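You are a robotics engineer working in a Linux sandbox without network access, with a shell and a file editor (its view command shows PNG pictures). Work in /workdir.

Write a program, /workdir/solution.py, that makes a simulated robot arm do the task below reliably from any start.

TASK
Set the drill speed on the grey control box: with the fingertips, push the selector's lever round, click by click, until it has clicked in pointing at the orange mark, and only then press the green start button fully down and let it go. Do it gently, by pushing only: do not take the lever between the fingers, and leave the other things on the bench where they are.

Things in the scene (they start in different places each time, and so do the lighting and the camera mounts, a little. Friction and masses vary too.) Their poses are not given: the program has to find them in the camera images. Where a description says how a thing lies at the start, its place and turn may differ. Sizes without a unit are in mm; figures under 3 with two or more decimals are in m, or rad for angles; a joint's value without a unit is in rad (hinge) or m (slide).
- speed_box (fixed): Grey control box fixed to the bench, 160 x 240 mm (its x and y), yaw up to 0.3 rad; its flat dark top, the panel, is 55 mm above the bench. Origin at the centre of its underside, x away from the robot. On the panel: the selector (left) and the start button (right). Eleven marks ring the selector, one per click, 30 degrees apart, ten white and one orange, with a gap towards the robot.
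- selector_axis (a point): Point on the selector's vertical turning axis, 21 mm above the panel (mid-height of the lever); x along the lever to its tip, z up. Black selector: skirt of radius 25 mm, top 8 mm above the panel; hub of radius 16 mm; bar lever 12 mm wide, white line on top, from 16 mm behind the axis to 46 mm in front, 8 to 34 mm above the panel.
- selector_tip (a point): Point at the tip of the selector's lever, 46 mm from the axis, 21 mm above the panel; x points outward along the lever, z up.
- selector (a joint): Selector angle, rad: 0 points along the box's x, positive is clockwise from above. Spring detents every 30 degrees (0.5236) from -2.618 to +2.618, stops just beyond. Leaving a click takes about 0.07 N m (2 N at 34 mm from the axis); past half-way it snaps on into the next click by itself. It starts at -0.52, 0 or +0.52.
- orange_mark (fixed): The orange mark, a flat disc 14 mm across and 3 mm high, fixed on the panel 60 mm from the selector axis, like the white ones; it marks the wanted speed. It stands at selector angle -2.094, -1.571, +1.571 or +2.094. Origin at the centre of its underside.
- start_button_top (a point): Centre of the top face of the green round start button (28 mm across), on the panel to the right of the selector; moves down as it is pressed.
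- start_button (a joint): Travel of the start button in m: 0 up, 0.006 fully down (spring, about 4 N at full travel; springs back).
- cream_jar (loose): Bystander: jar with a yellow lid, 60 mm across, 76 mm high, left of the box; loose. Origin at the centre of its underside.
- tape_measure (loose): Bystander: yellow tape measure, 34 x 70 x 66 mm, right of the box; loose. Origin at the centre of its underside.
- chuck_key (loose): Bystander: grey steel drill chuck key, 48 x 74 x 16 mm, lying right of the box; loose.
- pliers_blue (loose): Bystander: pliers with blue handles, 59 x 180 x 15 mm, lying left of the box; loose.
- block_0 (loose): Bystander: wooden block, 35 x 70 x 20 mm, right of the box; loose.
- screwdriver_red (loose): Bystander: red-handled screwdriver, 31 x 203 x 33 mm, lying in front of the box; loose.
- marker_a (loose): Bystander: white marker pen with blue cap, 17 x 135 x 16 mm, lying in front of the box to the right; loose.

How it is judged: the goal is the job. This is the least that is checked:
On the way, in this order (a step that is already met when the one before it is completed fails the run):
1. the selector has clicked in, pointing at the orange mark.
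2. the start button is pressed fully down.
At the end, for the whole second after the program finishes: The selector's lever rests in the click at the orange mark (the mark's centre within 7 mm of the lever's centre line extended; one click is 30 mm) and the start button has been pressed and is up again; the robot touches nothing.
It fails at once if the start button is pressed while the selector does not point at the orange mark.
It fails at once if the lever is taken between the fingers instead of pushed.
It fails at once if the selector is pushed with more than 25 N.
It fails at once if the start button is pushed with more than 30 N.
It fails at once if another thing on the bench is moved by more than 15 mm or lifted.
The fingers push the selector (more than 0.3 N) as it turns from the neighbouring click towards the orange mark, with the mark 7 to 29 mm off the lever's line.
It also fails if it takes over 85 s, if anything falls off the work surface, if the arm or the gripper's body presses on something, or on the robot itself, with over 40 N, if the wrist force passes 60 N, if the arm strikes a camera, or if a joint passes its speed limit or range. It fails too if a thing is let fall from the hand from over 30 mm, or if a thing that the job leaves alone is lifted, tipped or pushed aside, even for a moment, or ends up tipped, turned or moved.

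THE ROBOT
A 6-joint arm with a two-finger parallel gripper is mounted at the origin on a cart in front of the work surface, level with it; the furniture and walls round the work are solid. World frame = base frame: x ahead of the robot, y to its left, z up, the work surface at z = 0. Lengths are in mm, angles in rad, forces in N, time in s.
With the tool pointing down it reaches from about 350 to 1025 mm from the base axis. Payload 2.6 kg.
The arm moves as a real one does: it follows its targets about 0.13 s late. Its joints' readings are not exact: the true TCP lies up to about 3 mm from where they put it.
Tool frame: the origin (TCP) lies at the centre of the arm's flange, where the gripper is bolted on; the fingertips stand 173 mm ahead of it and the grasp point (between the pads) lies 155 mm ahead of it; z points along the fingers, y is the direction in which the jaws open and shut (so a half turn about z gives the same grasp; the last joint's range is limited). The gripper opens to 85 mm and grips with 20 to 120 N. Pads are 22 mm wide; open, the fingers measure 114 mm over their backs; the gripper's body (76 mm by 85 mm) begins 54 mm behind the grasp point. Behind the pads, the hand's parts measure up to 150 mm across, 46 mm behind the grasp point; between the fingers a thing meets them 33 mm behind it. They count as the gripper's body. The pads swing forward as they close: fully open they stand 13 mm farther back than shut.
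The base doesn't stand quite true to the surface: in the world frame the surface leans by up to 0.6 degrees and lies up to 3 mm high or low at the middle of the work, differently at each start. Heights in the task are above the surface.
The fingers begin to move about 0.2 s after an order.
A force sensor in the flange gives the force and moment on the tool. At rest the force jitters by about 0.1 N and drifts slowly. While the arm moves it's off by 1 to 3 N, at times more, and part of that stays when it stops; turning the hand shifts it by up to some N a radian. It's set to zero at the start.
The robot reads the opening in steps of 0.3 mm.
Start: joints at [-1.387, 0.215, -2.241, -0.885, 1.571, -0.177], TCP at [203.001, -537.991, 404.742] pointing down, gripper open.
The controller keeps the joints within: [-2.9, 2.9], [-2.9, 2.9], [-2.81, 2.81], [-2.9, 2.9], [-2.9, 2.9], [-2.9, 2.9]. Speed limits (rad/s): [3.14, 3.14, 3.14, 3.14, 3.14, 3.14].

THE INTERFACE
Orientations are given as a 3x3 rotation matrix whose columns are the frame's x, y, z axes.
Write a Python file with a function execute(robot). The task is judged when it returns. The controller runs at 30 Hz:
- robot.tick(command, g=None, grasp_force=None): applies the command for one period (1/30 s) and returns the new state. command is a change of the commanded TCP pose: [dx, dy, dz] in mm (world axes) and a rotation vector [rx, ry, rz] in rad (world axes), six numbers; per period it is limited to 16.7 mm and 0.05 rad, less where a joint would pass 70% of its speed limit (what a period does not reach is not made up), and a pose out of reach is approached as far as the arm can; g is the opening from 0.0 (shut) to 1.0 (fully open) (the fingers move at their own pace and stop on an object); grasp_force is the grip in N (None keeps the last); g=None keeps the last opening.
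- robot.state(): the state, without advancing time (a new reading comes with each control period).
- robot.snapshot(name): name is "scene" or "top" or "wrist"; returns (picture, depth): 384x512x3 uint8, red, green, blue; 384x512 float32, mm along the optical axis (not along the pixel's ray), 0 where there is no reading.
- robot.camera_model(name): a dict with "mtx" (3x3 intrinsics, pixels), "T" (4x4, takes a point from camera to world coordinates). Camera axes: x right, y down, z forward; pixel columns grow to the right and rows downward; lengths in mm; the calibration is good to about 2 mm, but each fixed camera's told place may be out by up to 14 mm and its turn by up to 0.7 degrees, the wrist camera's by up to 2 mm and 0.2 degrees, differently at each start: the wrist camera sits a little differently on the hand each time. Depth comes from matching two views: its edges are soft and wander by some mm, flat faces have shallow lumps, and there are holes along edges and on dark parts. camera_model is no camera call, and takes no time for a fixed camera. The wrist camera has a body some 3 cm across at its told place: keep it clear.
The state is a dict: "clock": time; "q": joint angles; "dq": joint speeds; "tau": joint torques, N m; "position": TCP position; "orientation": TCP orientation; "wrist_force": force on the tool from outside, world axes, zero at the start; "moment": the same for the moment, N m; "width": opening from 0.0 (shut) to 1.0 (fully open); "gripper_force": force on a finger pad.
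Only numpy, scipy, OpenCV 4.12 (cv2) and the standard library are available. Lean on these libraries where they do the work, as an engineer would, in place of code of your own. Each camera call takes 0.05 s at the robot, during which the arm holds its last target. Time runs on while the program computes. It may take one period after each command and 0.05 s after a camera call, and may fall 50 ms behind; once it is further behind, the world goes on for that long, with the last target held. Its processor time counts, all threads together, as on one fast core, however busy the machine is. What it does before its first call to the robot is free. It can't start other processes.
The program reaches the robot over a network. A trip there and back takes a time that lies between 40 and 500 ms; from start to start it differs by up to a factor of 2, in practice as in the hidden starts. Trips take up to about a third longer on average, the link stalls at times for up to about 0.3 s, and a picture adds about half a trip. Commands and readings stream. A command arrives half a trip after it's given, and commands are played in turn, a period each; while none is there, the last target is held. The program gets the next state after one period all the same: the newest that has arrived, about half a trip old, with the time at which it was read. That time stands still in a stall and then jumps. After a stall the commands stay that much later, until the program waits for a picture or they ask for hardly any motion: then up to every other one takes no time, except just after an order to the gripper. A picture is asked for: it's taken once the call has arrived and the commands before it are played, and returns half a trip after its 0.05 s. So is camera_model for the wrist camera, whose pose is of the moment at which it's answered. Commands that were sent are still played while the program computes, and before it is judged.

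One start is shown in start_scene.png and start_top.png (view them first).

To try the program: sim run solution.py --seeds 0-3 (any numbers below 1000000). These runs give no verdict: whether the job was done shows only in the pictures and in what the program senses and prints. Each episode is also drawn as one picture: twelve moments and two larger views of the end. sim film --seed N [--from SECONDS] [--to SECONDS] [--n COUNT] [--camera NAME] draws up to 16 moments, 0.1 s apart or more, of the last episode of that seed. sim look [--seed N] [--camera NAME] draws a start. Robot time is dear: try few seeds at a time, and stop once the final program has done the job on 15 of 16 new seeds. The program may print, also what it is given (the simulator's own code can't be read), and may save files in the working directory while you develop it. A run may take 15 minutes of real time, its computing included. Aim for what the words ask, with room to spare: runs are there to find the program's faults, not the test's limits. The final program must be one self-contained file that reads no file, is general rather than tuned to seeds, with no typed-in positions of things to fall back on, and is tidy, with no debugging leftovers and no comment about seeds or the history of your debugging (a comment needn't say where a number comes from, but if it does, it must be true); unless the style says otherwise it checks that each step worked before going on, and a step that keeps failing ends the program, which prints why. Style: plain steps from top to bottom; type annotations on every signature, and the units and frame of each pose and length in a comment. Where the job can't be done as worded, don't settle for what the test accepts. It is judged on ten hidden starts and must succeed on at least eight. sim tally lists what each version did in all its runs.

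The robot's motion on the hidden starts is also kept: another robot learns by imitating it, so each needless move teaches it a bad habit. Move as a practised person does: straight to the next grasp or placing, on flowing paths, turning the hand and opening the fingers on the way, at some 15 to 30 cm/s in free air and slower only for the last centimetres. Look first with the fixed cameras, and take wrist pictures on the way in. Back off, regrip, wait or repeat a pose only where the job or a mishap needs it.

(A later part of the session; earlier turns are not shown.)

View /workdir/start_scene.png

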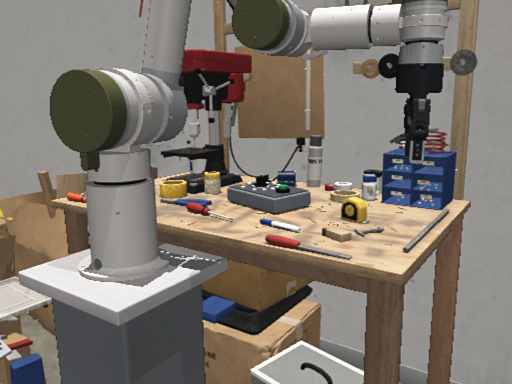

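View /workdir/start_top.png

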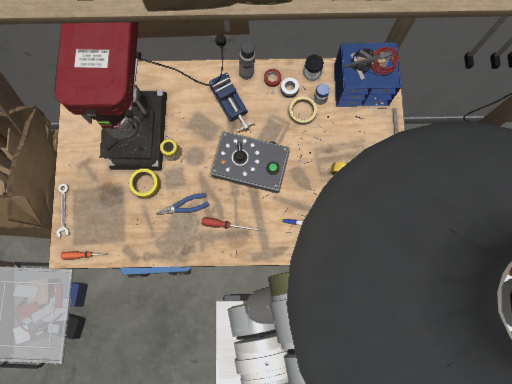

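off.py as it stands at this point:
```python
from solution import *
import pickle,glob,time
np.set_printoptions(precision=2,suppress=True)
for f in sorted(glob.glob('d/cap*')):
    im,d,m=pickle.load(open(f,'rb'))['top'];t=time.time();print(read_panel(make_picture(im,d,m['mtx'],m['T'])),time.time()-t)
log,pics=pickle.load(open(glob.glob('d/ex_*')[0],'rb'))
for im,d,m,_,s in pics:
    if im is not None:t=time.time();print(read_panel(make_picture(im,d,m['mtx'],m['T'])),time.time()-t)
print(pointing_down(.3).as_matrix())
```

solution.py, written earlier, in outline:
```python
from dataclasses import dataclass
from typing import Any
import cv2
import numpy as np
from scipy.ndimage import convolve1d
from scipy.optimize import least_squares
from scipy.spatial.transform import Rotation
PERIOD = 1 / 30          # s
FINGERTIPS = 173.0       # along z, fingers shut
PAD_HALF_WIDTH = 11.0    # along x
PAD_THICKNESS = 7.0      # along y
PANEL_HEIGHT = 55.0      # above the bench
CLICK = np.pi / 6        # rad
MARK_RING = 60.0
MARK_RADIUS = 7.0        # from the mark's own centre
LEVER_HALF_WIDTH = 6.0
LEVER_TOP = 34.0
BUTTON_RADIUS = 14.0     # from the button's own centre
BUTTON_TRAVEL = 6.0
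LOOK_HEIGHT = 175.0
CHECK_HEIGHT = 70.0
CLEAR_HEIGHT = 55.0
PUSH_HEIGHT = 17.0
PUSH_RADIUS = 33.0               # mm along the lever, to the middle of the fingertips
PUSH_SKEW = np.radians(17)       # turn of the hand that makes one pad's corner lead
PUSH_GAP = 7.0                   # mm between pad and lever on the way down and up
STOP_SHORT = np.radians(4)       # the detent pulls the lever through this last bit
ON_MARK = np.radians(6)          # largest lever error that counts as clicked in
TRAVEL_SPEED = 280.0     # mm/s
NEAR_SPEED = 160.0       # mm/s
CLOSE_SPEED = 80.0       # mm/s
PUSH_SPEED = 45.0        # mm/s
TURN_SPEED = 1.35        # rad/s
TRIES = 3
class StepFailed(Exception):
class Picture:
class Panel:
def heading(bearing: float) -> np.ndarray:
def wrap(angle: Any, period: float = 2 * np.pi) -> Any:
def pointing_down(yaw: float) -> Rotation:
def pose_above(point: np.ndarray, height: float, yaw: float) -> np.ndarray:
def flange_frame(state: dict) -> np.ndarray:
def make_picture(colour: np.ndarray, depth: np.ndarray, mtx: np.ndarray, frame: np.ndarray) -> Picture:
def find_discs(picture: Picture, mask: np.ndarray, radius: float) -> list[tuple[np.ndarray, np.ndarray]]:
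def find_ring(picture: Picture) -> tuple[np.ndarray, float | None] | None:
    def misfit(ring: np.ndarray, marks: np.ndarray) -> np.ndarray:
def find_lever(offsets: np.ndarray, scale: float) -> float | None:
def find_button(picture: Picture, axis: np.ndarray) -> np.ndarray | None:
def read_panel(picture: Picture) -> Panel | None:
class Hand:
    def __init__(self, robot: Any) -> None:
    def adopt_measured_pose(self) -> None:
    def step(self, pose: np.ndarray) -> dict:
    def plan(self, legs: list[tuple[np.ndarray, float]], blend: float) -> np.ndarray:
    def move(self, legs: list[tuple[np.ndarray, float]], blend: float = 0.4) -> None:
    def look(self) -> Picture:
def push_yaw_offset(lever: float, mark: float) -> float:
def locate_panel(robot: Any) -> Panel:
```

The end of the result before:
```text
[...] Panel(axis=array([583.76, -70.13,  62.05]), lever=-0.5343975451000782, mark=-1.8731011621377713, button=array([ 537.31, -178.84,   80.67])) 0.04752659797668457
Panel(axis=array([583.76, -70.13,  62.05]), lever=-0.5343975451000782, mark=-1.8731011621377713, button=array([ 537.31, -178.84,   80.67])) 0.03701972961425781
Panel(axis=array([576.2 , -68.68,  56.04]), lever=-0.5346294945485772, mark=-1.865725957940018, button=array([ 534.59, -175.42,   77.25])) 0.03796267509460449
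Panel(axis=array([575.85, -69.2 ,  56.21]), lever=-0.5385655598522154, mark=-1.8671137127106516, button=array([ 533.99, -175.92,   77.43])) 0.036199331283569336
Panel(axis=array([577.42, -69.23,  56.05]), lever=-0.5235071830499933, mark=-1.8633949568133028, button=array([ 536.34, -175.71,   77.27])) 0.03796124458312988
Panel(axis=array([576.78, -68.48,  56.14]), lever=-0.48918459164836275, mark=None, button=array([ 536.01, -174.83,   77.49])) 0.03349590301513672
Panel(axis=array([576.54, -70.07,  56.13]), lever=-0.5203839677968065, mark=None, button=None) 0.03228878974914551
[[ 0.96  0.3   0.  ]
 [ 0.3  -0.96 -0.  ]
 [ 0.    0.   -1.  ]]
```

```bash
cd /workdir; for s in 0 1 6 7 8 9 10 11; do sim look --seed $s --camera top; done; python3 -c "
import cv2,numpy as np
t=[cv2.resize(cv2.imread(f'pics/look_{i}.png')[120:230,190:345],None,fx=3.2,fy=3.2,interpolation=cv2.INTER_CUBIC) for i in range(1,13)]
cv2.imwrite('a.png',np.vstack([np.hstack(t[i:i+4]) for i in (0,4,8)]))"
```

View /workdir/a.png

```text
picture: /workdir/pics/look_5.png
picture: /workdir/pics/look_6.png
picture: /workdir/pics/look_7.png
picture: /workdir/pics/look_8.png
picture: /workdir/pics/look_9.png
picture: /workdir/pics/look_10.png
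picture: /workdir/pics/look_11.png
picture: /workdir/pics/look_12.png
```

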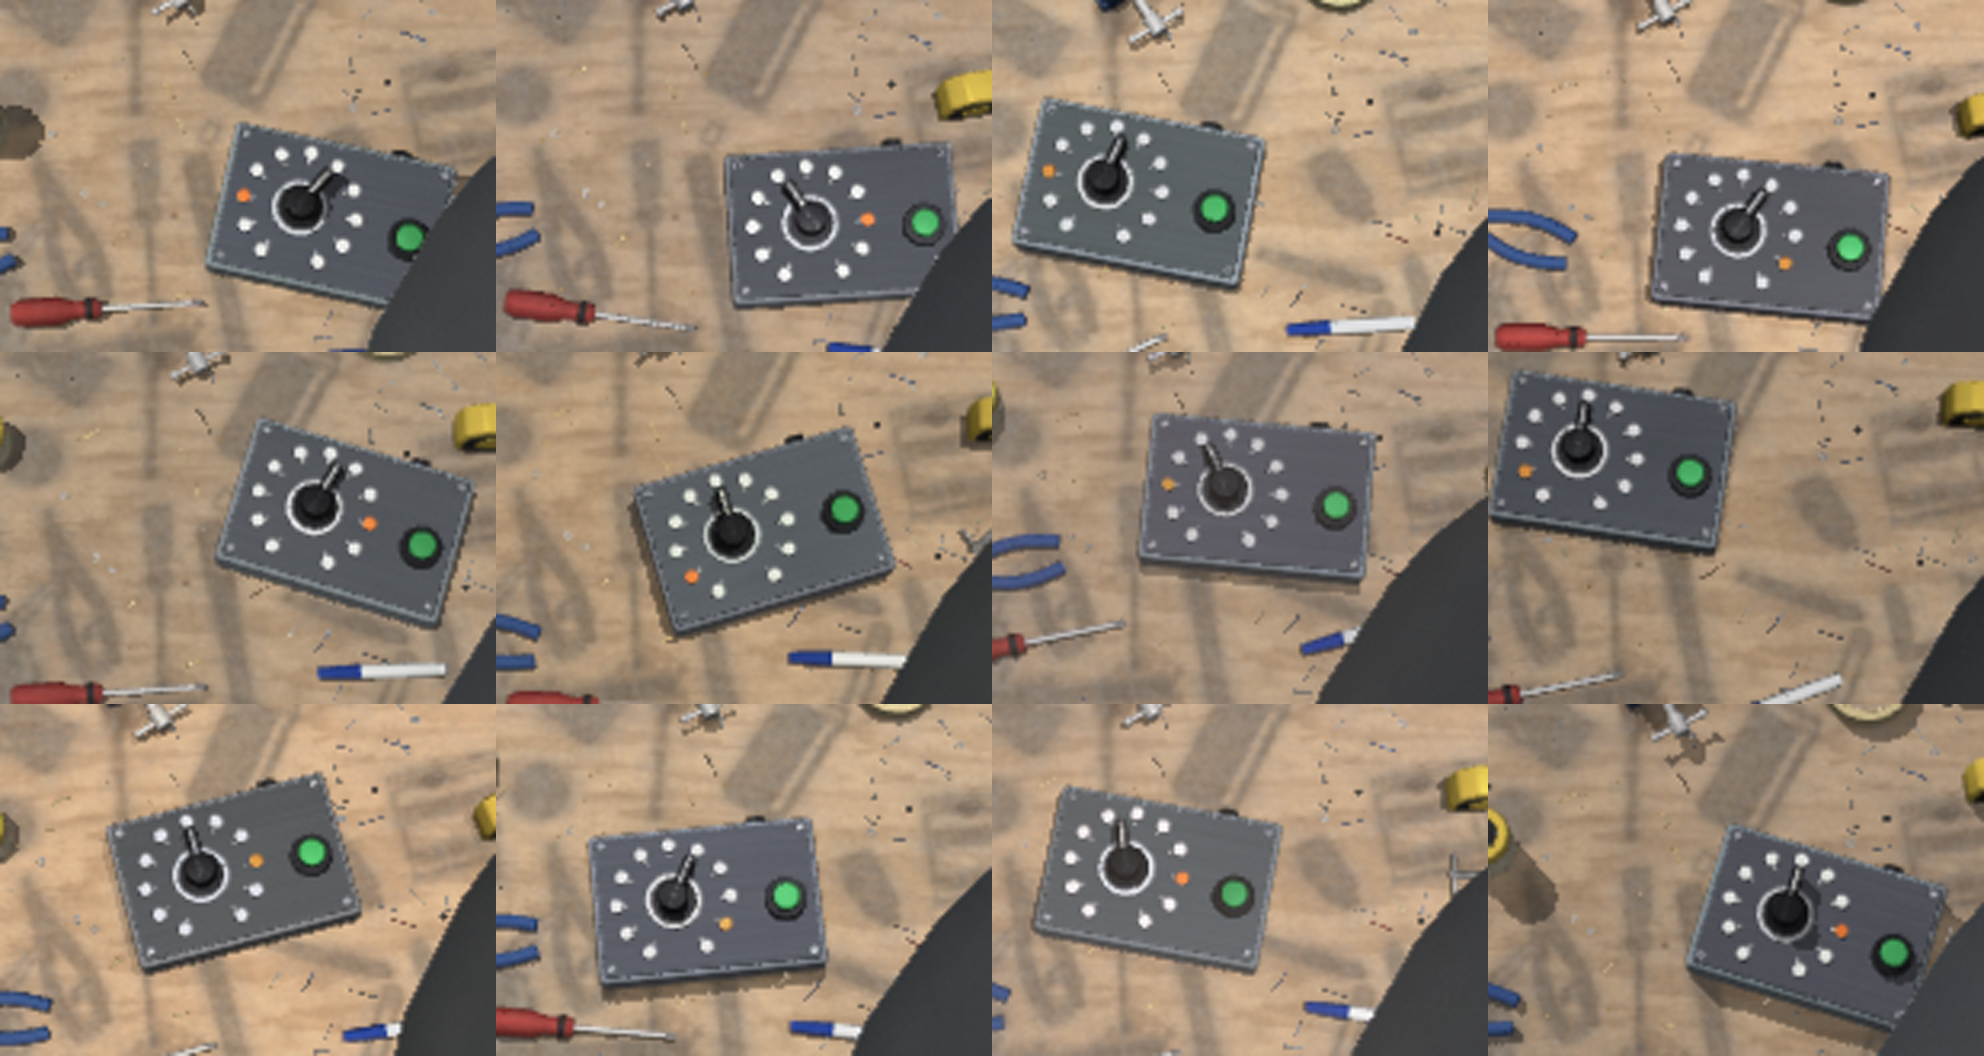

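```bash
cd /workdir; cat solution.py wrap.txt > dbg.py; sim run dbg.py --seeds 0-1
```

```text
seed 0: ran (17.59 s, 0.1 s of it while the program computed)
  peaks (forces smoothed over 0.04 s; joint_speed as a share of its limit): {'wrist_N': 25.06, 'joint_speed': 0.36}
  printed:
    Panel(axis=array([583.76401446, -70.12761798,  62.04524079]), lever=-0.5343975451000782, mark=-1.8731011621377713, button=array([ 537.30584717, -178.83514404,   80.67275115]))
    Panel(axis=array([576.09309586, -69.59846799,  56.12333873]), lever=-0.5448172447277146, mark=-1.8664674782472637, button=array([ 533.33837891, -177.47570801,   77.40533235]))
    Panel(axis=array([576.2267013 , -68.71755917,  56.32641029]), lever=-1.7905448401087778, mark=-1.8660315957703202, button=array([ 534.3527832 , -177.03356934,   77.50106776]))
    lever is +4.4 degrees from the orange mark
    done: speed set and start button pressed
    d/run_1799224315653.pkl
seed 1: ran (17.78 s, 0.1 s of it while the program computed)
  peaks (forces smoothed over 0.04 s; joint_speed as a share of its limit): {'wrist_N': 20.57, 'joint_speed': 0.38}
  printed:
    Panel(axis=array([512.74674472,   8.04210187,  47.70875919]), lever=0.275744441178794, mark=2.3601851667300098, button=array([ 533.6963501 , -107.77565002,   64.11567436]))
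    Panel(axis=array([521.64647031, -10.70796068,  51.46126116]), lever=0.22312090155413872, mark=2.357499926965282, button=array([ 542.35723877, -125.84662628,   73.1923237 ]))
    Panel(axis=array([519.1126693 , -12.23328788,  52.09961815]), lever=2.3196893680429085, mark=None, button=array([ 542.79803467, -124.87332153,   73.97304893]))
    lever is -2.2 degrees from the orange mark
    done: speed set and start button pressed
    d/run_1799224315795.pkl
seed 0 drawn, picture: /workdir/pics/film_5_0.png
seed 1 drawn, picture: /workdir/pics/film_5_1.png
2 run
```

```bash
cd /workdir; python3 -c "import matplotlib" ; cat > an.py <<'E'
import pickle,glob,sys,numpy as np,cv2
np.set_printoptions(precision=1,suppress=True,linewidth=150)
t=[]
for f in sorted(glob.glob('d/run_*'))[-2:]:
    log,pics=pickle.load(open(f,'rb'));print(f)
    for p in pics:
        if p[0]=='p' and p[1]=='wrist':t.append(p[2][0][...,::-1]);print(p[3]['clock'],p[3]['position']-p[4])
    for c,d,s in log[120::3]:print('%.2f'%s['clock'],c,s['position'],s['wrist_force'],s['q'][5].round(2))
cv2.imwrite('a.png',np.vstack([np.hstack(t[:2]),np.hstack(t[2:])]))
E
python3 an.py
```

View /workdir/a.png

View /workdir/pics/film_5_1.png

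```text
d/run_1799224315653.pkl
3.5083 [-0.5 -0.2  0.2]
8.1167 [ 0.2 -0.   0.1]
4.80 [617.1 -65.3 280.9] [597.9 -82.8 321.9] [-9.1 -7.6 -0.9] -0.9
4.92 [617.9 -64.6 272.3] [605.7 -75.7 306.3] [-7.8 -7.4  0.3] -0.94
5.02 [617.9 -64.6 264.3] [611.9 -70.  293.2] [-7.8 -8.4 -0.5] -0.97
5.12 [617.9 -64.6 256.3] [616.4 -65.7 280.5] [-10.   -8.   -1.4] -0.99
5.22 [617.5 -65.3 249.6] [617.8 -64.4 271.8] [-7.6 -8.5 -0.3] -1.0
5.33 [616.2 -67.6 246.4] [618.2 -64.5 265.1] [-8.6 -7.8 -1.3] -1.0
5.42 [614.7 -71.4 245.9] [618.4 -64.5 258. ] [-8.8 -8.2 -0.5] -1.0
5.53 [613.7 -75.7 245.9] [618.3 -64.6 251.1] [-8.6 -8.7  0. ] -1.0
5.61 [612.6 -80.1 245.9] [618.2 -64.7 247.9] [-8.6 -6.9 -0.4] -1.0
5.72 [611.1 -84.3 245.9] [616.9 -68.8 247.3] [-7.6 -8.5  0.7] -0.97
5.81 [609.1 -88.3 245.9] [615.9 -72.2 247.1] [-7.4 -6.7 -0.4] -0.91
5.92 [606.6 -92.  245.9] [614.7 -77.5 246.9] [-7.6 -6.2  0.9] -0.8
6.03 [603.7 -95.4 245.9] [613.4 -81.6 246.8] [-6.4 -2.4  1. ] -0.69
6.12 [600.4 -98.5 245.9] [611.7 -85.6 246.7] [-6.7 -3.2  1.2] -0.58
6.22 [ 596.8 -101.1  245.9] [609.3 -89.6 245.9] [-8.  -5.2  0.7] -0.47
6.33 [ 592.9 -103.3  245.9] [606.  -93.1 244.4] [-8.6 -3.9  0.8] -0.36
6.41 [ 589.4 -104.9  245.9] [603.3 -95.8 243.5] [-7.4 -2.6 -0.5] -0.26
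6.52 [ 587.5 -105.6  245.9] [599.9 -98.7 243.6] [-5.7 -2.4 -0.6] -0.14
6.62 [ 587.2 -105.7  245.9] [ 595.7 -101.3  243.5] [-5.6 -0.9  1. ] -0.02
6.72 [ 587.2 -105.7  245.9] [ 591.8 -103.1  243. ] [-4.7 -1.2  0.1] 0.08
6.83 [ 587.2 -105.7  246.3] [ 589.4 -104.   242.9] [-4.4 -0.7 -0.3] 0.14
6.92 [ 588.  -105.9  250.5] [ 588.5 -104.4  243.1] [-5.3  0.2 -0.2] 0.16
7.00 [ 590.  -106.4  262. ] [ 588.1 -104.6  243.8] [-5.1  0.  -0.5] 0.17
7.11 [ 590.5 -107.4  275.9] [ 587.8 -105.1  245.3] [-5.5  0.2 -0.9] 0.17
7.22 [ 583.8 -109.7  285.8] [ 588.2 -105.6  249.7] [-4.6 -0.  -0.8] 0.17
7.33 [ 570.5 -113.3  291.5] [ 587.6 -105.5  257.1] [-4.5 -0.1 -1.7] 0.17
7.42 [ 557.2 -116.7  295.9] [ 588.3 -106.3  271.5] [-5.4  0.5 -0.6] 0.17
7.53 [ 549.6 -118.7  298.3] [ 586.1 -109.2  285.9] [-2.8  0.   0.4] 0.17
7.62 [ 547.8 -119.1  298.9] [ 575.9 -112.2  292.4] [-4.  -0.3 -0.4] 0.16
7.72 [ 547.8 -119.1  298.9] [ 561.7 -115.4  294.9] [-5.1  0.1 -0.9] 0.14
8.20 [ 547.8 -119.1  298.9] [ 548.  -119.1  299. ] [-4.5 -0.4 -0.5] 0.13
8.30 [ 547.7 -119.4  298.8] [ 547.9 -119.1  299. ] [-4.4 -0.4 -0.6] 0.13
8.40 [ 546.7 -123.5  297.5] [ 547.9 -119.1  299. ] [-4.8 -0.7 -0.4] 0.13
8.50 [ 544.1 -134.3  294. ] [ 547.8 -119.1  299. ] [-4.4 -0.3 -0.3] 0.13
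8.60 [ 540.6 -148.8  289.4] [ 547.8 -119.3  299.1] [-4.6 -0.4 -0.6] 0.12
8.68 [ 537.1 -163.1  284.5] [ 547.2 -121.9  299.7] [-4.9  0.1 -1.4] 0.12
8.80 [ 534.6 -173.4  278.7] [ 545.  -132.7  298.1] [-3.9  0.6 -0.3] 0.1
8.89 [ 533.8 -177.   271.5] [ 541.6 -145.6  292.4] [-5.5 -1.1 -0.4] 0.08
9.00 [ 533.7 -177.2  263.6] [ 537.5 -161.4  285.9] [-5.4 -1.7  0.6] 0.05
9.10 [ 533.7 -177.2  257.3] [ 534.6 -172.2  279.5] [-5.7 -1.1 -0.4] 0.03
9.19 [ 533.7 -177.2  254.6] [ 533.5 -176.6  273. ] [-4.9 -2.3  0.2] 0.02
9.30 [ 533.7 -177.2  254.2] [ 533.5 -177.3  264.4] [-4.9 -1.  -0.7] 0.02
9.40 [ 533.7 -177.2  254.2] [ 533.4 -177.3  257.5] [-5.7 -0.9 -0.1] 0.02
9.45 [ 533.7 -177.2  254.2] [ 533.4 -177.3  255.2] [-5.1 -0.5 -0.4] 0.02
9.59 [ 533.7 -177.2  254.2] [ 533.5 -177.3  253.9] [-4.7 -0.8 -0.1] 0.02
9.68 [ 533.7 -177.2  254.2] [ 533.6 -177.3  254.2] [-4.9 -1.  -0.1] 0.02
9.80 [ 533.7 -177.2  254.2] [ 533.6 -177.3  254.2] [-5.  -0.7 -0.3] 0.02
9.90 [ 533.7 -177.2  254.2] [ 533.5 -177.3  254.1] [-5.2 -0.8 -0.3] 0.02
10.00 [ 533.7 -177.2  254.2] [ 533.6 -177.3  254.2] [-4.9 -1.2 -0.1] 0.02
10.10 [ 533.7 -177.2  254.2] [ 533.6 -177.3  254.2] [-5.2 -1.2  0.2] 0.02
10.20 [ 533.7 -177.2  254.1] [ 533.6 -177.3  254.1] [-5.1 -1.1 -0. ] 0.02
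10.30 [ 533.7 -177.2  253.8] [ 533.6 -177.3  254.2] [-5.  -1.2  0.2] 0.02
10.40 [ 533.7 -177.2  253.5] [ 533.6 -177.3  254.2] [-5.1 -0.9 -0. ] 0.02
10.50 [ 533.7 -177.2  253.2] [ 533.6 -177.3  254.1] [-4.9 -0.7  0.2] 0.02
10.59 [ 533.7 -177.2  252.9] [ 533.6 -177.3  254.3] [-4.8 -0.6  0.4] 0.02
10.69 [ 533.7 -177.2  252.6] [ 533.5 -177.4  253.8] [-4.7 -0.7  0.3] 0.02
10.79 [ 533.7 -177.2  252.3] [ 533.6 -177.3  253.4] [-5.4 -0.9  0.1] 0.02
10.89 [ 533.7 -177.2  252. ] [ 533.5 -177.3  252.9] [-5.1 -0.7  0.6] 0.02
11.00 [ 533.7 -177.2  251.7] [ 533.5 -177.3  252.6] [-4.6 -0.4 -0.5] 0.02
11.10 [ 533.7 -177.2  251.4] [ 533.5 -177.3  252.3] [-5.  -1.  -0.2] 0.02
11.18 [ 533.7 -177.2  251.1] [ 533.5 -177.3  252. ] [-5.6 -0.7 -0.6] 0.02
11.30 [ 533.7 -177.2  250.8] [ 533.5 -177.3  251.6] [-5.4 -0.7 -0.3] 0.02
11.40 [ 533.7 -177.2  250.5] [ 533.5 -177.3  251.3] [-5.6 -0.7 -0.1] 0.02
11.47 [ 533.7 -177.2  250.2] [ 533.5 -177.3  251.1] [-5.2 -0.6 -1. ] 0.02
11.60 [ 533.7 -177.2  249.9] [ 533.5 -177.3  250.7] [-5.4 -0.4 -0.4] 0.02
11.69 [ 533.7 -177.2  249.6] [ 533.5 -177.3  250.5] [-6.3 -0.2  1.2] 0.02
11.79 [ 533.7 -177.2  249.3] [ 533.5 -177.3  250.2] [-5.4 -0.1  0.3] 0.02
11.90 [ 533.7 -177.2  249. ] [ 533.5 -177.3  249.9] [-5.1 -0.3  0.8] 0.02
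12.00 [ 533.7 -177.2  248.7] [ 533.5 -177.3  249.6] [-5.3 -0.3  1.1] 0.02
12.08 [ 533.7 -177.2  248.4] [ 533.5 -177.3  249.3] [-5.4 -0.4  1.4] 0.02
12.18 [ 533.7 -177.2  248.1] [ 533.5 -177.3  249. ] [-5.3 -0.1  1.3] 0.02
12.29 [ 533.7 -177.2  247.8] [ 533.5 -177.3  248.7] [-5.7 -0.1  1.5] 0.02
12.40 [ 533.7 -177.2  247.5] [ 533.5 -177.3  248.4] [-5.9  0.1  2. ] 0.02
12.49 [ 533.7 -177.2  247.2] [ 533.5 -177.3  248.1] [-5.3  0.2  2.3] 0.02
12.60 [ 533.7 -177.2  246.9] [ 533.5 -177.3  247.8] [-5.5  0.4  2.4] 0.02
12.70 [ 533.7 -177.2  246.6] [ 533.5 -177.3  247.4] [-6.3  0.6  2.2] 0.02
12.80 [ 533.7 -177.2  246.3] [ 533.5 -177.3  247.1] [-6.6  1.1  2.6] 0.02
12.88 [ 533.7 -177.2  246. ] [ 533.5 -177.3  246.9] [-6.9  0.9  2.8] 0.02
12.99 [ 533.7 -177.2  245.7] [ 533.5 -177.3  246.5] [-7.   0.5  3.2] 0.02
13.10 [ 533.7 -177.2  245.4] [ 533.6 -177.3  246.2] [-7.3  1.1  2.6] 0.02
13.18 [ 533.7 -177.2  245.1] [ 533.6 -177.3  246. ] [-7.7  1.2  3.2] 0.02
13.28 [ 533.7 -177.2  244.8] [ 533.6 -177.3  245.7] [-8.1  0.9  2.7] 0.02
13.39 [ 533.7 -177.2  244.5] [ 533.6 -177.3  245.4] [-8.3  1.1  3.6] 0.02
13.49 [ 533.7 -177.2  244.2] [ 533.6 -177.3  245.1] [-9.1  1.4  3.5] 0.02
13.60 [ 533.7 -177.2  243.9] [ 533.7 -177.3  244.9] [-8.8  1.1  3.6] 0.02
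13.69 [ 533.7 -177.2  243.6] [ 533.7 -177.3  244.6] [-8.4  1.5  4.1] 0.02
13.79 [ 533.7 -177.2  243.3] [ 533.6 -177.3  244.5] [-11.6   2.2   7.9] 0.02
13.90 [ 533.7 -177.2  243.2] [ 533.6 -177.2  244.4] [-14.    3.6  11.7] 0.02
14.00 [ 533.7 -177.2  243.2] [ 533.6 -177.2  244.4] [-16.2   5.   14.9] 0.02
14.10 [ 533.7 -177.2  243.2] [ 533.5 -177.2  244.3] [-18.8   6.1  18.4] 0.02
14.20 [ 533.7 -177.2  243.2] [ 533.5 -177.2  244.3] [-19.4   6.6  19.3] 0.02
14.29 [ 533.7 -177.2  243.2] [ 533.5 -177.2  244.3] [-19.6   6.8  19.2] 0.02
14.40 [ 533.7 -177.2  243.2] [ 533.5 -177.2  244.3] [-19.5   6.5  19.1] 0.02
14.50 [ 533.7 -177.2  243.2] [ 533.5 -177.2  244.3] [-19.8   6.7  19.3] 0.02
14.60 [ 533.7 -177.2  243.2] [ 533.5 -177.2  244.3] [-19.6   6.9  19.6] 0.02
14.70 [ 533.7 -177.2  243.2] [ 533.5 -177.2  244.3] [-19.6   6.2  19.8] 0.02
14.80 [ 533.7 -177.2  243.2] [ 533.5 -177.2  244.3] [-19.8   6.3  19.2] 0.02
14.88 [ 533.7 -177.2  243.2] [ 533.5 -177.2  244.3] [-19.9   6.5  19.2] 0.02
15.00 [ 533.7 -177.2  243.7] [ 533.5 -177.2  244.3] [-19.8   6.4  19.2] 0.02
15.10 [ 533.7 -177.2  247.1] [ 533.5 -177.2  244.3] [-19.4   6.7  19.4] 0.02
15.19 [ 533.7 -177.2  253.9] [ 533.5 -177.2  244.3] [-19.6   6.8  19.3] 0.02
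15.30 [ 533.7 -177.2  261.9] [ 533.5 -177.2  244.3] [-19.5   6.4  19.3] 0.02
15.40 [ 533.7 -177.2  269.9] [ 533.6 -177.3  244.7] [-8.3  1.1  2.5] 0.02
15.49 [ 533.7 -177.2  277.9] [ 533.8 -177.4  249.3] [-6.1 -0.5  1.2] 0.02
15.58 [ 533.7 -177.2  285.1] [ 533.8 -177.6  256.9] [-4.9 -1.5 -1.1] 0.02
15.69 [ 533.7 -177.2  289.2] [ 533.9 -177.6  267.3] [-4.4 -0.9 -1.1] 0.02
15.80 [ 533.7 -177.2  290.2] [ 533.6 -177.3  276.5] [-4.9  0.1 -0.8] 0.02
d/run_1799224315795.pkl
3.7083 [-0.5 -0.2  0.3]
9.1833 [-0.2  0.1 -0.2]
4.80 [553.7 -26.5 290.7] [531.6 -19.2 332.1] [0.8 1.3 0.2] 0.8
4.88 [558.3 -27.7 278.9] [537.2 -20.4 321.4] [1.2 1.2 0.1] 0.8
4.98 [559.8 -28.1 269.7] [545.3 -22.3 306. ] [-0.7 -0.4  0.9] 0.81
5.10 [559.8 -28.1 261.6] [553.4 -24.2 289.6] [ 1.   1.9 -0.9] 0.81
5.20 [559.8 -28.1 253.6] [558.1 -25.3 277.2] [ 0.7  1.2 -0.7] 0.82
5.29 [559.7 -27.7 246.4] [559.9 -25.7 268.2] [-0.1  0.2 -0.9] 0.82
5.39 [559.3 -25.6 242.2] [560.4 -25.8 260.8] [-0.1  0.9 -1.3] 0.82
5.50 [558.9 -21.7 241.3] [560.6 -26.6 253.5] [ 0.5  0.3 -0.4] 0.82
5.60 [559.2 -17.3 241.3] [560.4 -26.9 246.6] [-0.2  1.7 -1.2] 0.82
5.70 [559.6 -12.9 241.3] [560.3 -26.8 242.5] [ 0.2  0.7 -1.1] 0.82
5.80 [559.7  -8.4 241.3] [560.5 -24.6 242.1] [ 0.8  0.7 -1. ] 0.8
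5.89 [559.1  -3.9 241.3] [560.8 -20.8 242.4] [ 0.4  1.3 -1.4] 0.73
5.98 [558.1   0.4 241.3] [561.1 -17.1 242.5] [ 2.  -1.9 -2.2] 0.65
6.10 [556.6   4.6 241.3] [561.2 -11.6 242.5] [ 2.4  2.  -0.7] 0.52
6.20 [554.5   8.6 241.3] [561.1  -7.1 242.6] [ 1.   3.5 -0.2] 0.41
6.30 [552.   12.3 241.3] [560.   -2.6 242.4] [ 2.3  3.  -1.4] 0.3
6.39 [549.1  15.7 241.3] [558.7   1.2 242.2] [ 3.1  2.8 -0.3] 0.2
6.48 [545.8  18.8 241.3] [557.3   4.7 242.3] [ 4.7  3.  -1.4] 0.09
6.60 [542.2  21.4 241.3] [554.4   9.3 241.8] [ 3.1  5.  -0.7] -0.04
6.70 [538.3  23.5 241.3] [551.1  12.9 240.9] [-0.   3.1 -0. ] -0.15
6.80 [534.1  25.2 241.3] [547.8  16.  240.4] [ 1.2  6.7 -2.4] -0.27
6.89 [529.8  26.4 241.3] [544.9  18.3 240.5] [ 4.1  5.8 -0.9] -0.37
7.00 [525.4  27.1 241.3] [540.7  21.  240.1] [2.3 7.2 0.4] -0.5
7.08 [520.9  27.2 241.3] [537.3  22.3 239.3] [0.8 7.8 0.6] -0.58
7.20 [516.9  26.9 241.3] [531.8  23.9 238.7] [-0.6  8.  -1.2] -0.73
7.30 [514.8  26.7 241.3] [527.7  24.7 238.9] [ 2.1  7.8 -3.8] -0.85
7.40 [514.3  26.6 241.3] [523.1  25.3 238.9] [ 0.6  7.9 -1.7] -0.97
7.48 [514.3  26.6 241.3] [519.7  25.8 238.9] [-0.4  8.6  0.2] -1.06
7.60 [514.4  26.6 241.6] [516.7  26.2 238.7] [-1.3  8.9 -1.1] -1.13
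7.69 [515.   27.1 245.9] [515.9  26.3 238.9] [-1.2  8.3 -1. ] -1.15
7.80 [516.6  28.5 257.3] [515.3  26.5 239.8] [-1.5  8.6  0.4] -1.16
7.90 [518.7  28.1 271. ] [515.   26.4 241.2] [-1.8  8.7 -1.4] -1.16
8.00 [520.8  20.5 279.5] [515.3  26.3 246.1] [-1.6  9.1 -0.8] -1.16
8.10 [522.8   6.3 283. ] [515.3  26.8 255.7] [-2.2  8.8 -0.7] -1.16
8.20 [524.8  -9.4 285.4] [516.4  26.8 269. ] [-1.7 10.4 -1.6] -1.16
8.30 [526.8 -25.1 287.8] [518.6  21.8 279.3] [-2.4 10.8  1. ] -1.17
8.38 [528.9 -40.8 290.1] [520.6  11.3 282.6] [-2.   9.8  0.6] -1.19
8.50 [530.8 -55.6 292.4] [523.6  -7.4 284.7] [-1.3  9.2 -1.3] -1.22
8.60 [532.  -65.2 293.8] [526.1 -23.7 286.9] [-2.5 10.7 -1.6] -1.25
8.69 [532.3 -67.9 294.2] [528.2 -38.4 289.2] [-2.1  8.9 -1.8] -1.28
8.80 [532.4 -68.1 294.3] [530.4 -54.5 291.9] [-1.6  7.9 -0.9] -1.31
8.90 [532.4 -68.1 294.3] [531.8 -64.4 293.7] [-2.1  7.7 -1.1] -1.32
9.30 [532.4 -68.1 294.2] [532.3 -67.9 294.1] [-1.5  9.1 -0.6] -1.33
9.40 [532.8 -70.4 293.5] [532.3 -67.9 294.2] [-1.7  9.  -1. ] -1.33
9.51 [534.3 -79.1 290.8] [532.3 -68.  294.2] [-1.8  8.9 -0.9] -1.33
9.61 [536.9 -93.1 286.3] [532.4 -68.  294.2] [-1.9  9.5 -0.6] -1.33
9.71 [ 539.5 -107.9  281.5] [532.9 -70.6 294.9] [-1.8 10.3 -0.2] -1.34
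9.81 [ 541.7 -119.8  276. ] [534.7 -79.4 292.9] [-1.   9.1  1. ] -1.35
9.91 [ 542.6 -125.   269.2] [537.1 -93.4 287.6] [-2.   9.  -0.5] -1.37
10.00 [ 542.7 -125.6  261.3] [ 539.4 -107.2  282.3] [-0.7  9.4 -0.8] -1.4
10.11 [ 542.7 -125.6  254.4] [ 541.7 -120.   276. ] [-1.6  8.2  0.7] -1.41
10.20 [ 542.7 -125.6  250.7] [ 542.5 -124.9  269.6] [-1.1  8.5  0.5] -1.42
10.28 [ 542.7 -125.6  250. ] [ 542.6 -125.8  262.8] [-0.7  7.9 -0.1] -1.42
10.41 [ 542.7 -125.6  250. ] [ 542.5 -125.7  253.7] [-1.5  8.4 -0.7] -1.42
10.50 [ 542.7 -125.6  250. ] [ 542.4 -125.6  250.1] [-1.2  9.1 -0.7] -1.42
10.59 [ 542.7 -125.6  250. ] [ 542.5 -125.7  249.6] [-1.5  9.  -0.8] -1.42
10.71 [ 542.7 -125.6  250. ] [ 542.8 -125.8  250.2] [-1.4  8.8 -0.6] -1.42
10.80 [ 542.7 -125.6  250. ] [ 542.8 -125.8  250.1] [-1.9  8.8 -0.7] -1.42
10.90 [ 542.7 -125.6  250. ] [ 542.8 -125.8  250.1] [-1.3  8.8 -0.4] -1.42
10.99 [ 542.7 -125.6  250. ] [ 542.9 -125.8  250.1] [-1.1  8.7 -0.8] -1.42
11.11 [ 542.7 -125.6  250. ] [ 542.8 -125.8  250.1] [-1.3  9.2 -0.5] -1.42
11.20 [ 542.7 -125.6  250. ] [ 542.8 -125.8  250.1] [-1.2  8.8 -0.7] -1.42
11.30 [ 542.7 -125.6  249.7] [ 542.8 -125.8  250.1] [-1.5  8.8 -1. ] -1.42
11.40 [ 542.7 -125.6  249.4] [ 542.8 -125.8  250.1] [-1.3  8.7 -0.5] -1.42
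11.51 [ 542.7 -125.6  249.1] [ 542.8 -125.8  250.1] [-1.2  8.5 -0.9] -1.42
11.61 [ 542.7 -125.6  248.8] [ 542.9 -125.8  250.2] [-2.   8.7 -0.7] -1.42
11.71 [ 542.7 -125.6  248.5] [ 542.8 -125.8  249.7] [-1.7  8.3 -1.1] -1.42
11.79 [ 542.7 -125.6  248.2] [ 542.8 -125.8  249.4] [-1.6  8.6 -1. ] -1.42
11.91 [ 542.7 -125.6  247.9] [ 542.8 -125.8  248.9] [-1.6  8.6 -0.7] -1.42
11.99 [ 542.7 -125.6  247.6] [ 542.8 -125.8  248.7] [-1.8  8.1  0.6] -1.42
12.08 [ 542.7 -125.6  247.3] [ 542.8 -125.8  248.4] [-1.9  8.3  0.3] -1.42
12.20 [ 542.7 -125.6  247. ] [ 542.8 -125.8  248. ] [-2.   9.   0.4] -1.42
12.31 [ 542.7 -125.6  246.7] [ 542.8 -125.8  247.7] [-2.   8.9  1.1] -1.42
12.41 [ 542.7 -125.6  246.4] [ 542.8 -125.8  247.4] [-2.3  8.5  1.6] -1.42
12.48 [ 542.7 -125.6  246.1] [ 542.8 -125.8  247.2] [-2.4  8.6  1.8] -1.42
12.60 [ 542.7 -125.6  245.8] [ 542.8 -125.8  246.8] [-2.1  8.8  2.2] -1.42
12.71 [ 542.7 -125.6  245.5] [ 542.8 -125.8  246.5] [-1.9  8.8  2.7] -1.42
12.81 [ 542.7 -125.6  245.2] [ 542.8 -125.8  246.2] [-2.3  9.2  2.2] -1.42
12.90 [ 542.7 -125.6  244.9] [ 542.8 -125.7  245.9] [-1.6  9.2  2.3] -1.42
13.01 [ 542.7 -125.6  244.6] [ 542.7 -125.8  245.6] [-2.   8.3  2.5] -1.42
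13.10 [ 542.7 -125.6  244.3] [ 542.7 -125.8  245.3] [-1.7  8.6  2.5] -1.42
13.21 [ 542.7 -125.6  244. ] [ 542.7 -125.8  245. ] [-1.9  8.6  3.2] -1.42
13.31 [ 542.7 -125.6  243.7] [ 542.7 -125.8  244.7] [-1.3  8.8  2.9] -1.42
13.41 [ 542.7 -125.6  243.4] [ 542.7 -125.7  244.4] [-1.6  8.3  2.7] -1.42
13.51 [ 542.7 -125.6  243.1] [ 542.7 -125.8  244.1] [-1.4  8.9  3.7] -1.42
13.61 [ 542.7 -125.6  242.8] [ 542.7 -125.8  243.8] [-0.9  8.6  3.1] -1.42
13.69 [ 542.7 -125.6  242.5] [ 542.7 -125.8  243.5] [-1.   8.7  3.2] -1.42
13.80 [ 542.7 -125.6  242.2] [ 542.7 -125.8  243.2] [-0.8  8.7  3.1] -1.42
13.91 [ 542.7 -125.6  241.9] [ 542.7 -125.7  242.9] [-0.7  8.5  3.1] -1.42
14.00 [ 542.7 -125.6  241.6] [ 542.7 -125.7  242.7] [-1.8  9.2  5.1] -1.42
14.11 [ 542.7 -125.6  241.3] [ 542.7 -125.7  242.6] [-4.2 10.1  9. ] -1.42
14.21 [ 542.7 -125.6  241.3] [ 542.7 -125.6  242.6] [-6.5 11.2 12.2] -1.42
14.30 [ 542.7 -125.6  241.3] [ 542.6 -125.6  242.5] [-8.5 11.9 15.1] -1.42
14.41 [ 542.7 -125.6  241.3] [ 542.6 -125.6  242.4] [-10.7  12.7  17.5] -1.42
14.51 [ 542.7 -125.6  241.3] [ 542.6 -125.6  242.4] [-10.8  13.1  18.1] -1.42
14.60 [ 542.7 -125.6  241.3] [ 542.6 -125.6  242.4] [-10.9  12.7  18. ] -1.42
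14.70 [ 542.7 -125.6  241.3] [ 542.6 -125.6  242.4] [-10.6  12.8  18.1] -1.42
14.80 [ 542.7 -125.6  241.3] [ 542.6 -125.6  242.4] [-11.2  12.9  17.9] -1.42
14.91 [ 542.7 -125.6  241.3] [ 542.6 -125.6  242.4] [-11.2  12.7  18.1] -1.42
15.01 [ 542.7 -125.6  241.3] [ 542.6 -125.6  242.4] [-11.   12.5  18. ] -1.42
15.10 [ 542.7 -125.6  241.3] [ 542.6 -125.6  242.4] [-10.9  12.3  18.1] -1.42
15.19 [ 542.7 -125.6  241.3] [ 542.6 -125.6  242.4] [-11.1  12.6  17.9] -1.42
15.31 [ 542.7 -125.6  242.5] [ 542.6 -125.6  242.4] [-10.8  12.8  18. ] -1.42
15.38 [ 542.7 -125.6  247.2] [ 542.6 -125.6  242.4] [-10.8  12.6  18.2] -1.42
15.50 [ 542.7 -125.6  254.6] [ 542.6 -125.6  242.4] [-11.   12.5  17.8] -1.42
15.60 [ 542.7 -125.6  262.6] [ 542.6 -125.6  242.5] [-10.1  12.1  16.1] -1.42
15.71 [ 542.7 -125.6  270.6] [ 542.7 -125.8  245.1] [-0.4  8.5  0.6] -1.42
15.81 [ 542.7 -125.6  278.4] [ 542.6 -125.8  249.6] [-1.1  8.8 -2.4] -1.42
15.88 [ 542.7 -125.6  283.9] [ 542.6 -125.7  254.8] [-1.9  8.9 -1.5] -1.42
16.01 [ 542.7 -125.6  285.8] [ 542.8 -125.8  266.6] [-1.4  7.7 -0.6] -1.42
16.10 [ 542.7 -125.6  286. ] [ 542.6 -125.7  274.6] [-2.1  7.9 -1. ] -1.42
Traceback (most recent call last):
  File "<string>", line 1, in <module>
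    import matplotlib
ModuleNotFoundError: No module named 'matplotlib'
```

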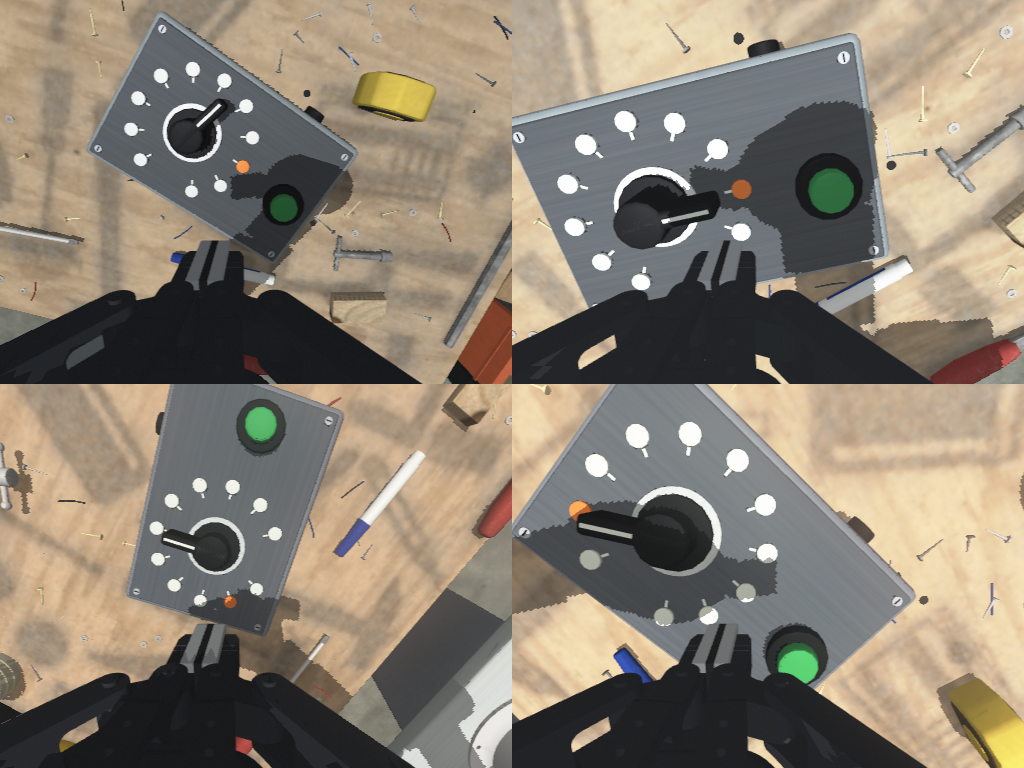

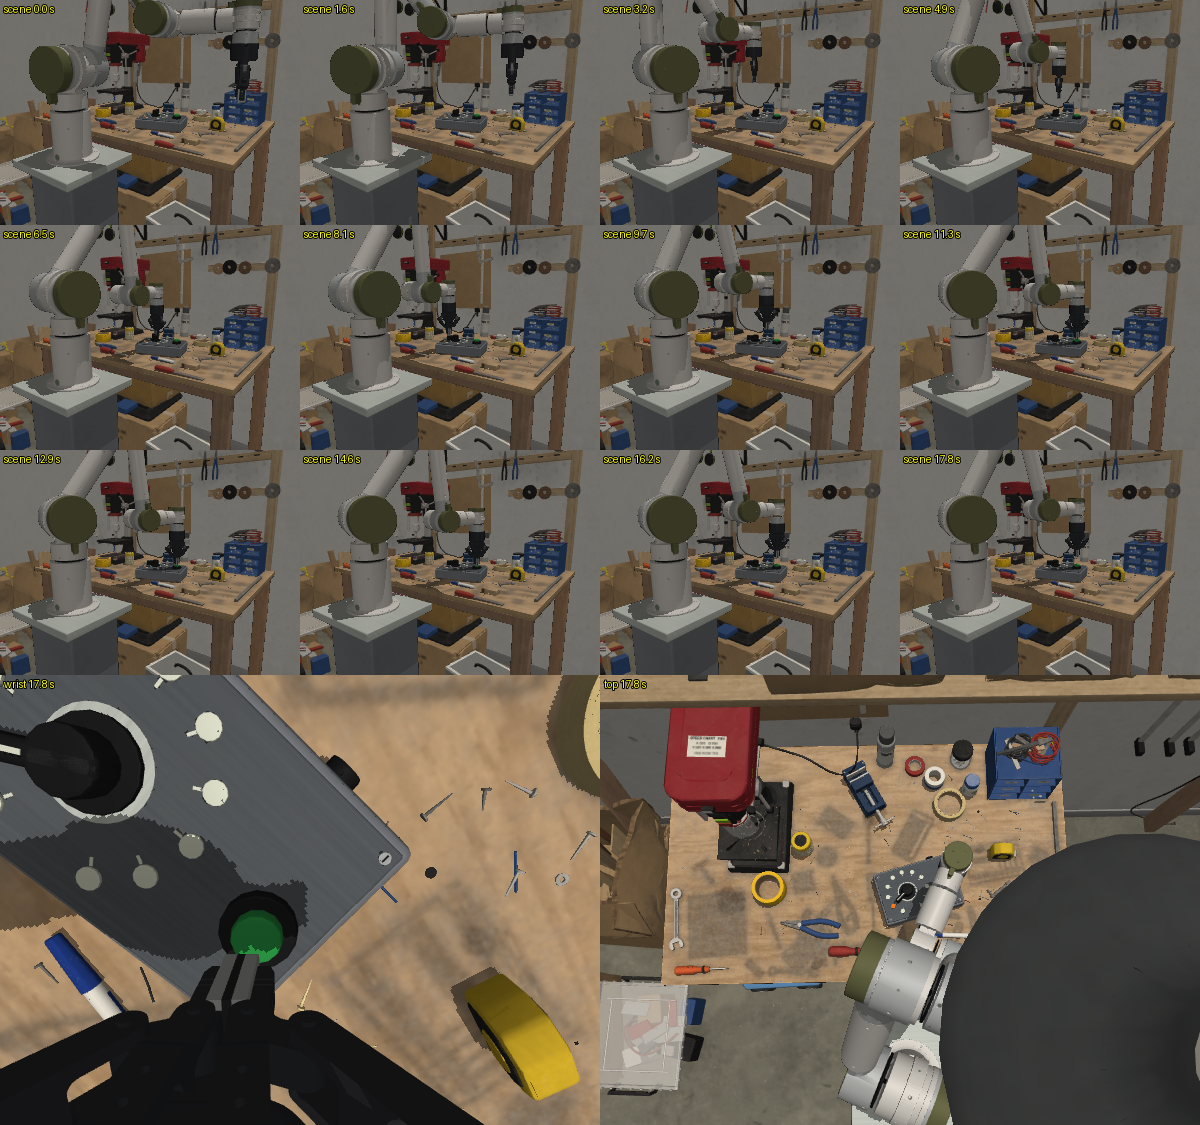

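```bash
cd /workdir; cat > off.py <<'E'
from solution import *
import pickle,glob,sys
np.set_printoptions(precision=2,suppress=True)
for f in sorted(glob.glob('d/run_*')):
    log,pics=pickle.load(open(f,'rb'))
    m=[p for p in pics if p[0]=='m' and p[1]=='wrist'][0];M=np.linalg.inv(flange_frame(m[3]))@m[2]['T']
    for p in pics:
        if p[0]=='p' and p[1]=='wrist':
            pic=make_picture(*p[2],m[2]['mtx'],flange_frame(p[3])@M);P=read_panel(pic)
            if P is None:continue
            for H in (34,34.5):
                o=pic.eye+pic.rays/pic.rays[...,2:]*(P.axis[2]+H-pic.eye[2])-P.axis
                a=o@heading(P.lever);b=o@heading(P.lever+np.pi/2)
                k=(a>16)&(a<42)&(abs(b)<4.5);V=pic.colour.max(2)[k].astype(float);w=np.clip(V-(V.max()+V.min())/2,0,None)
                c=np.polyfit(a[k],b[k],1,w=np.sqrt(w))
                print(np.degrees([P.lever,P.lever+c[0],P.lever+np.average(b[k]/a[k],weights=w),P.mark or 0]),np.nanmedian(pic.points[k][:,2])-P.axis[2])
E
python3 off.py
```

```text
[ -31.22  -31.76  -31.71 -106.94] 33.52047457510122
[ -31.22  -31.64  -31.81 -106.94] 33.51871051330582
[-102.59 -107.14 -106.55 -106.92] 33.553799202136446
[-102.59 -107.07 -106.15 -106.92] 33.558617809562975
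[ 12.78  14.94  15.64 135.07] 33.51976387456992
[ 12.78  14.79  15.35 135.07] 33.53096610973685
[132.91 135.18 135.16   0.  ] 34.24363345776797
[132.91 135.18 134.87   0.  ] 34.24873660527595
```

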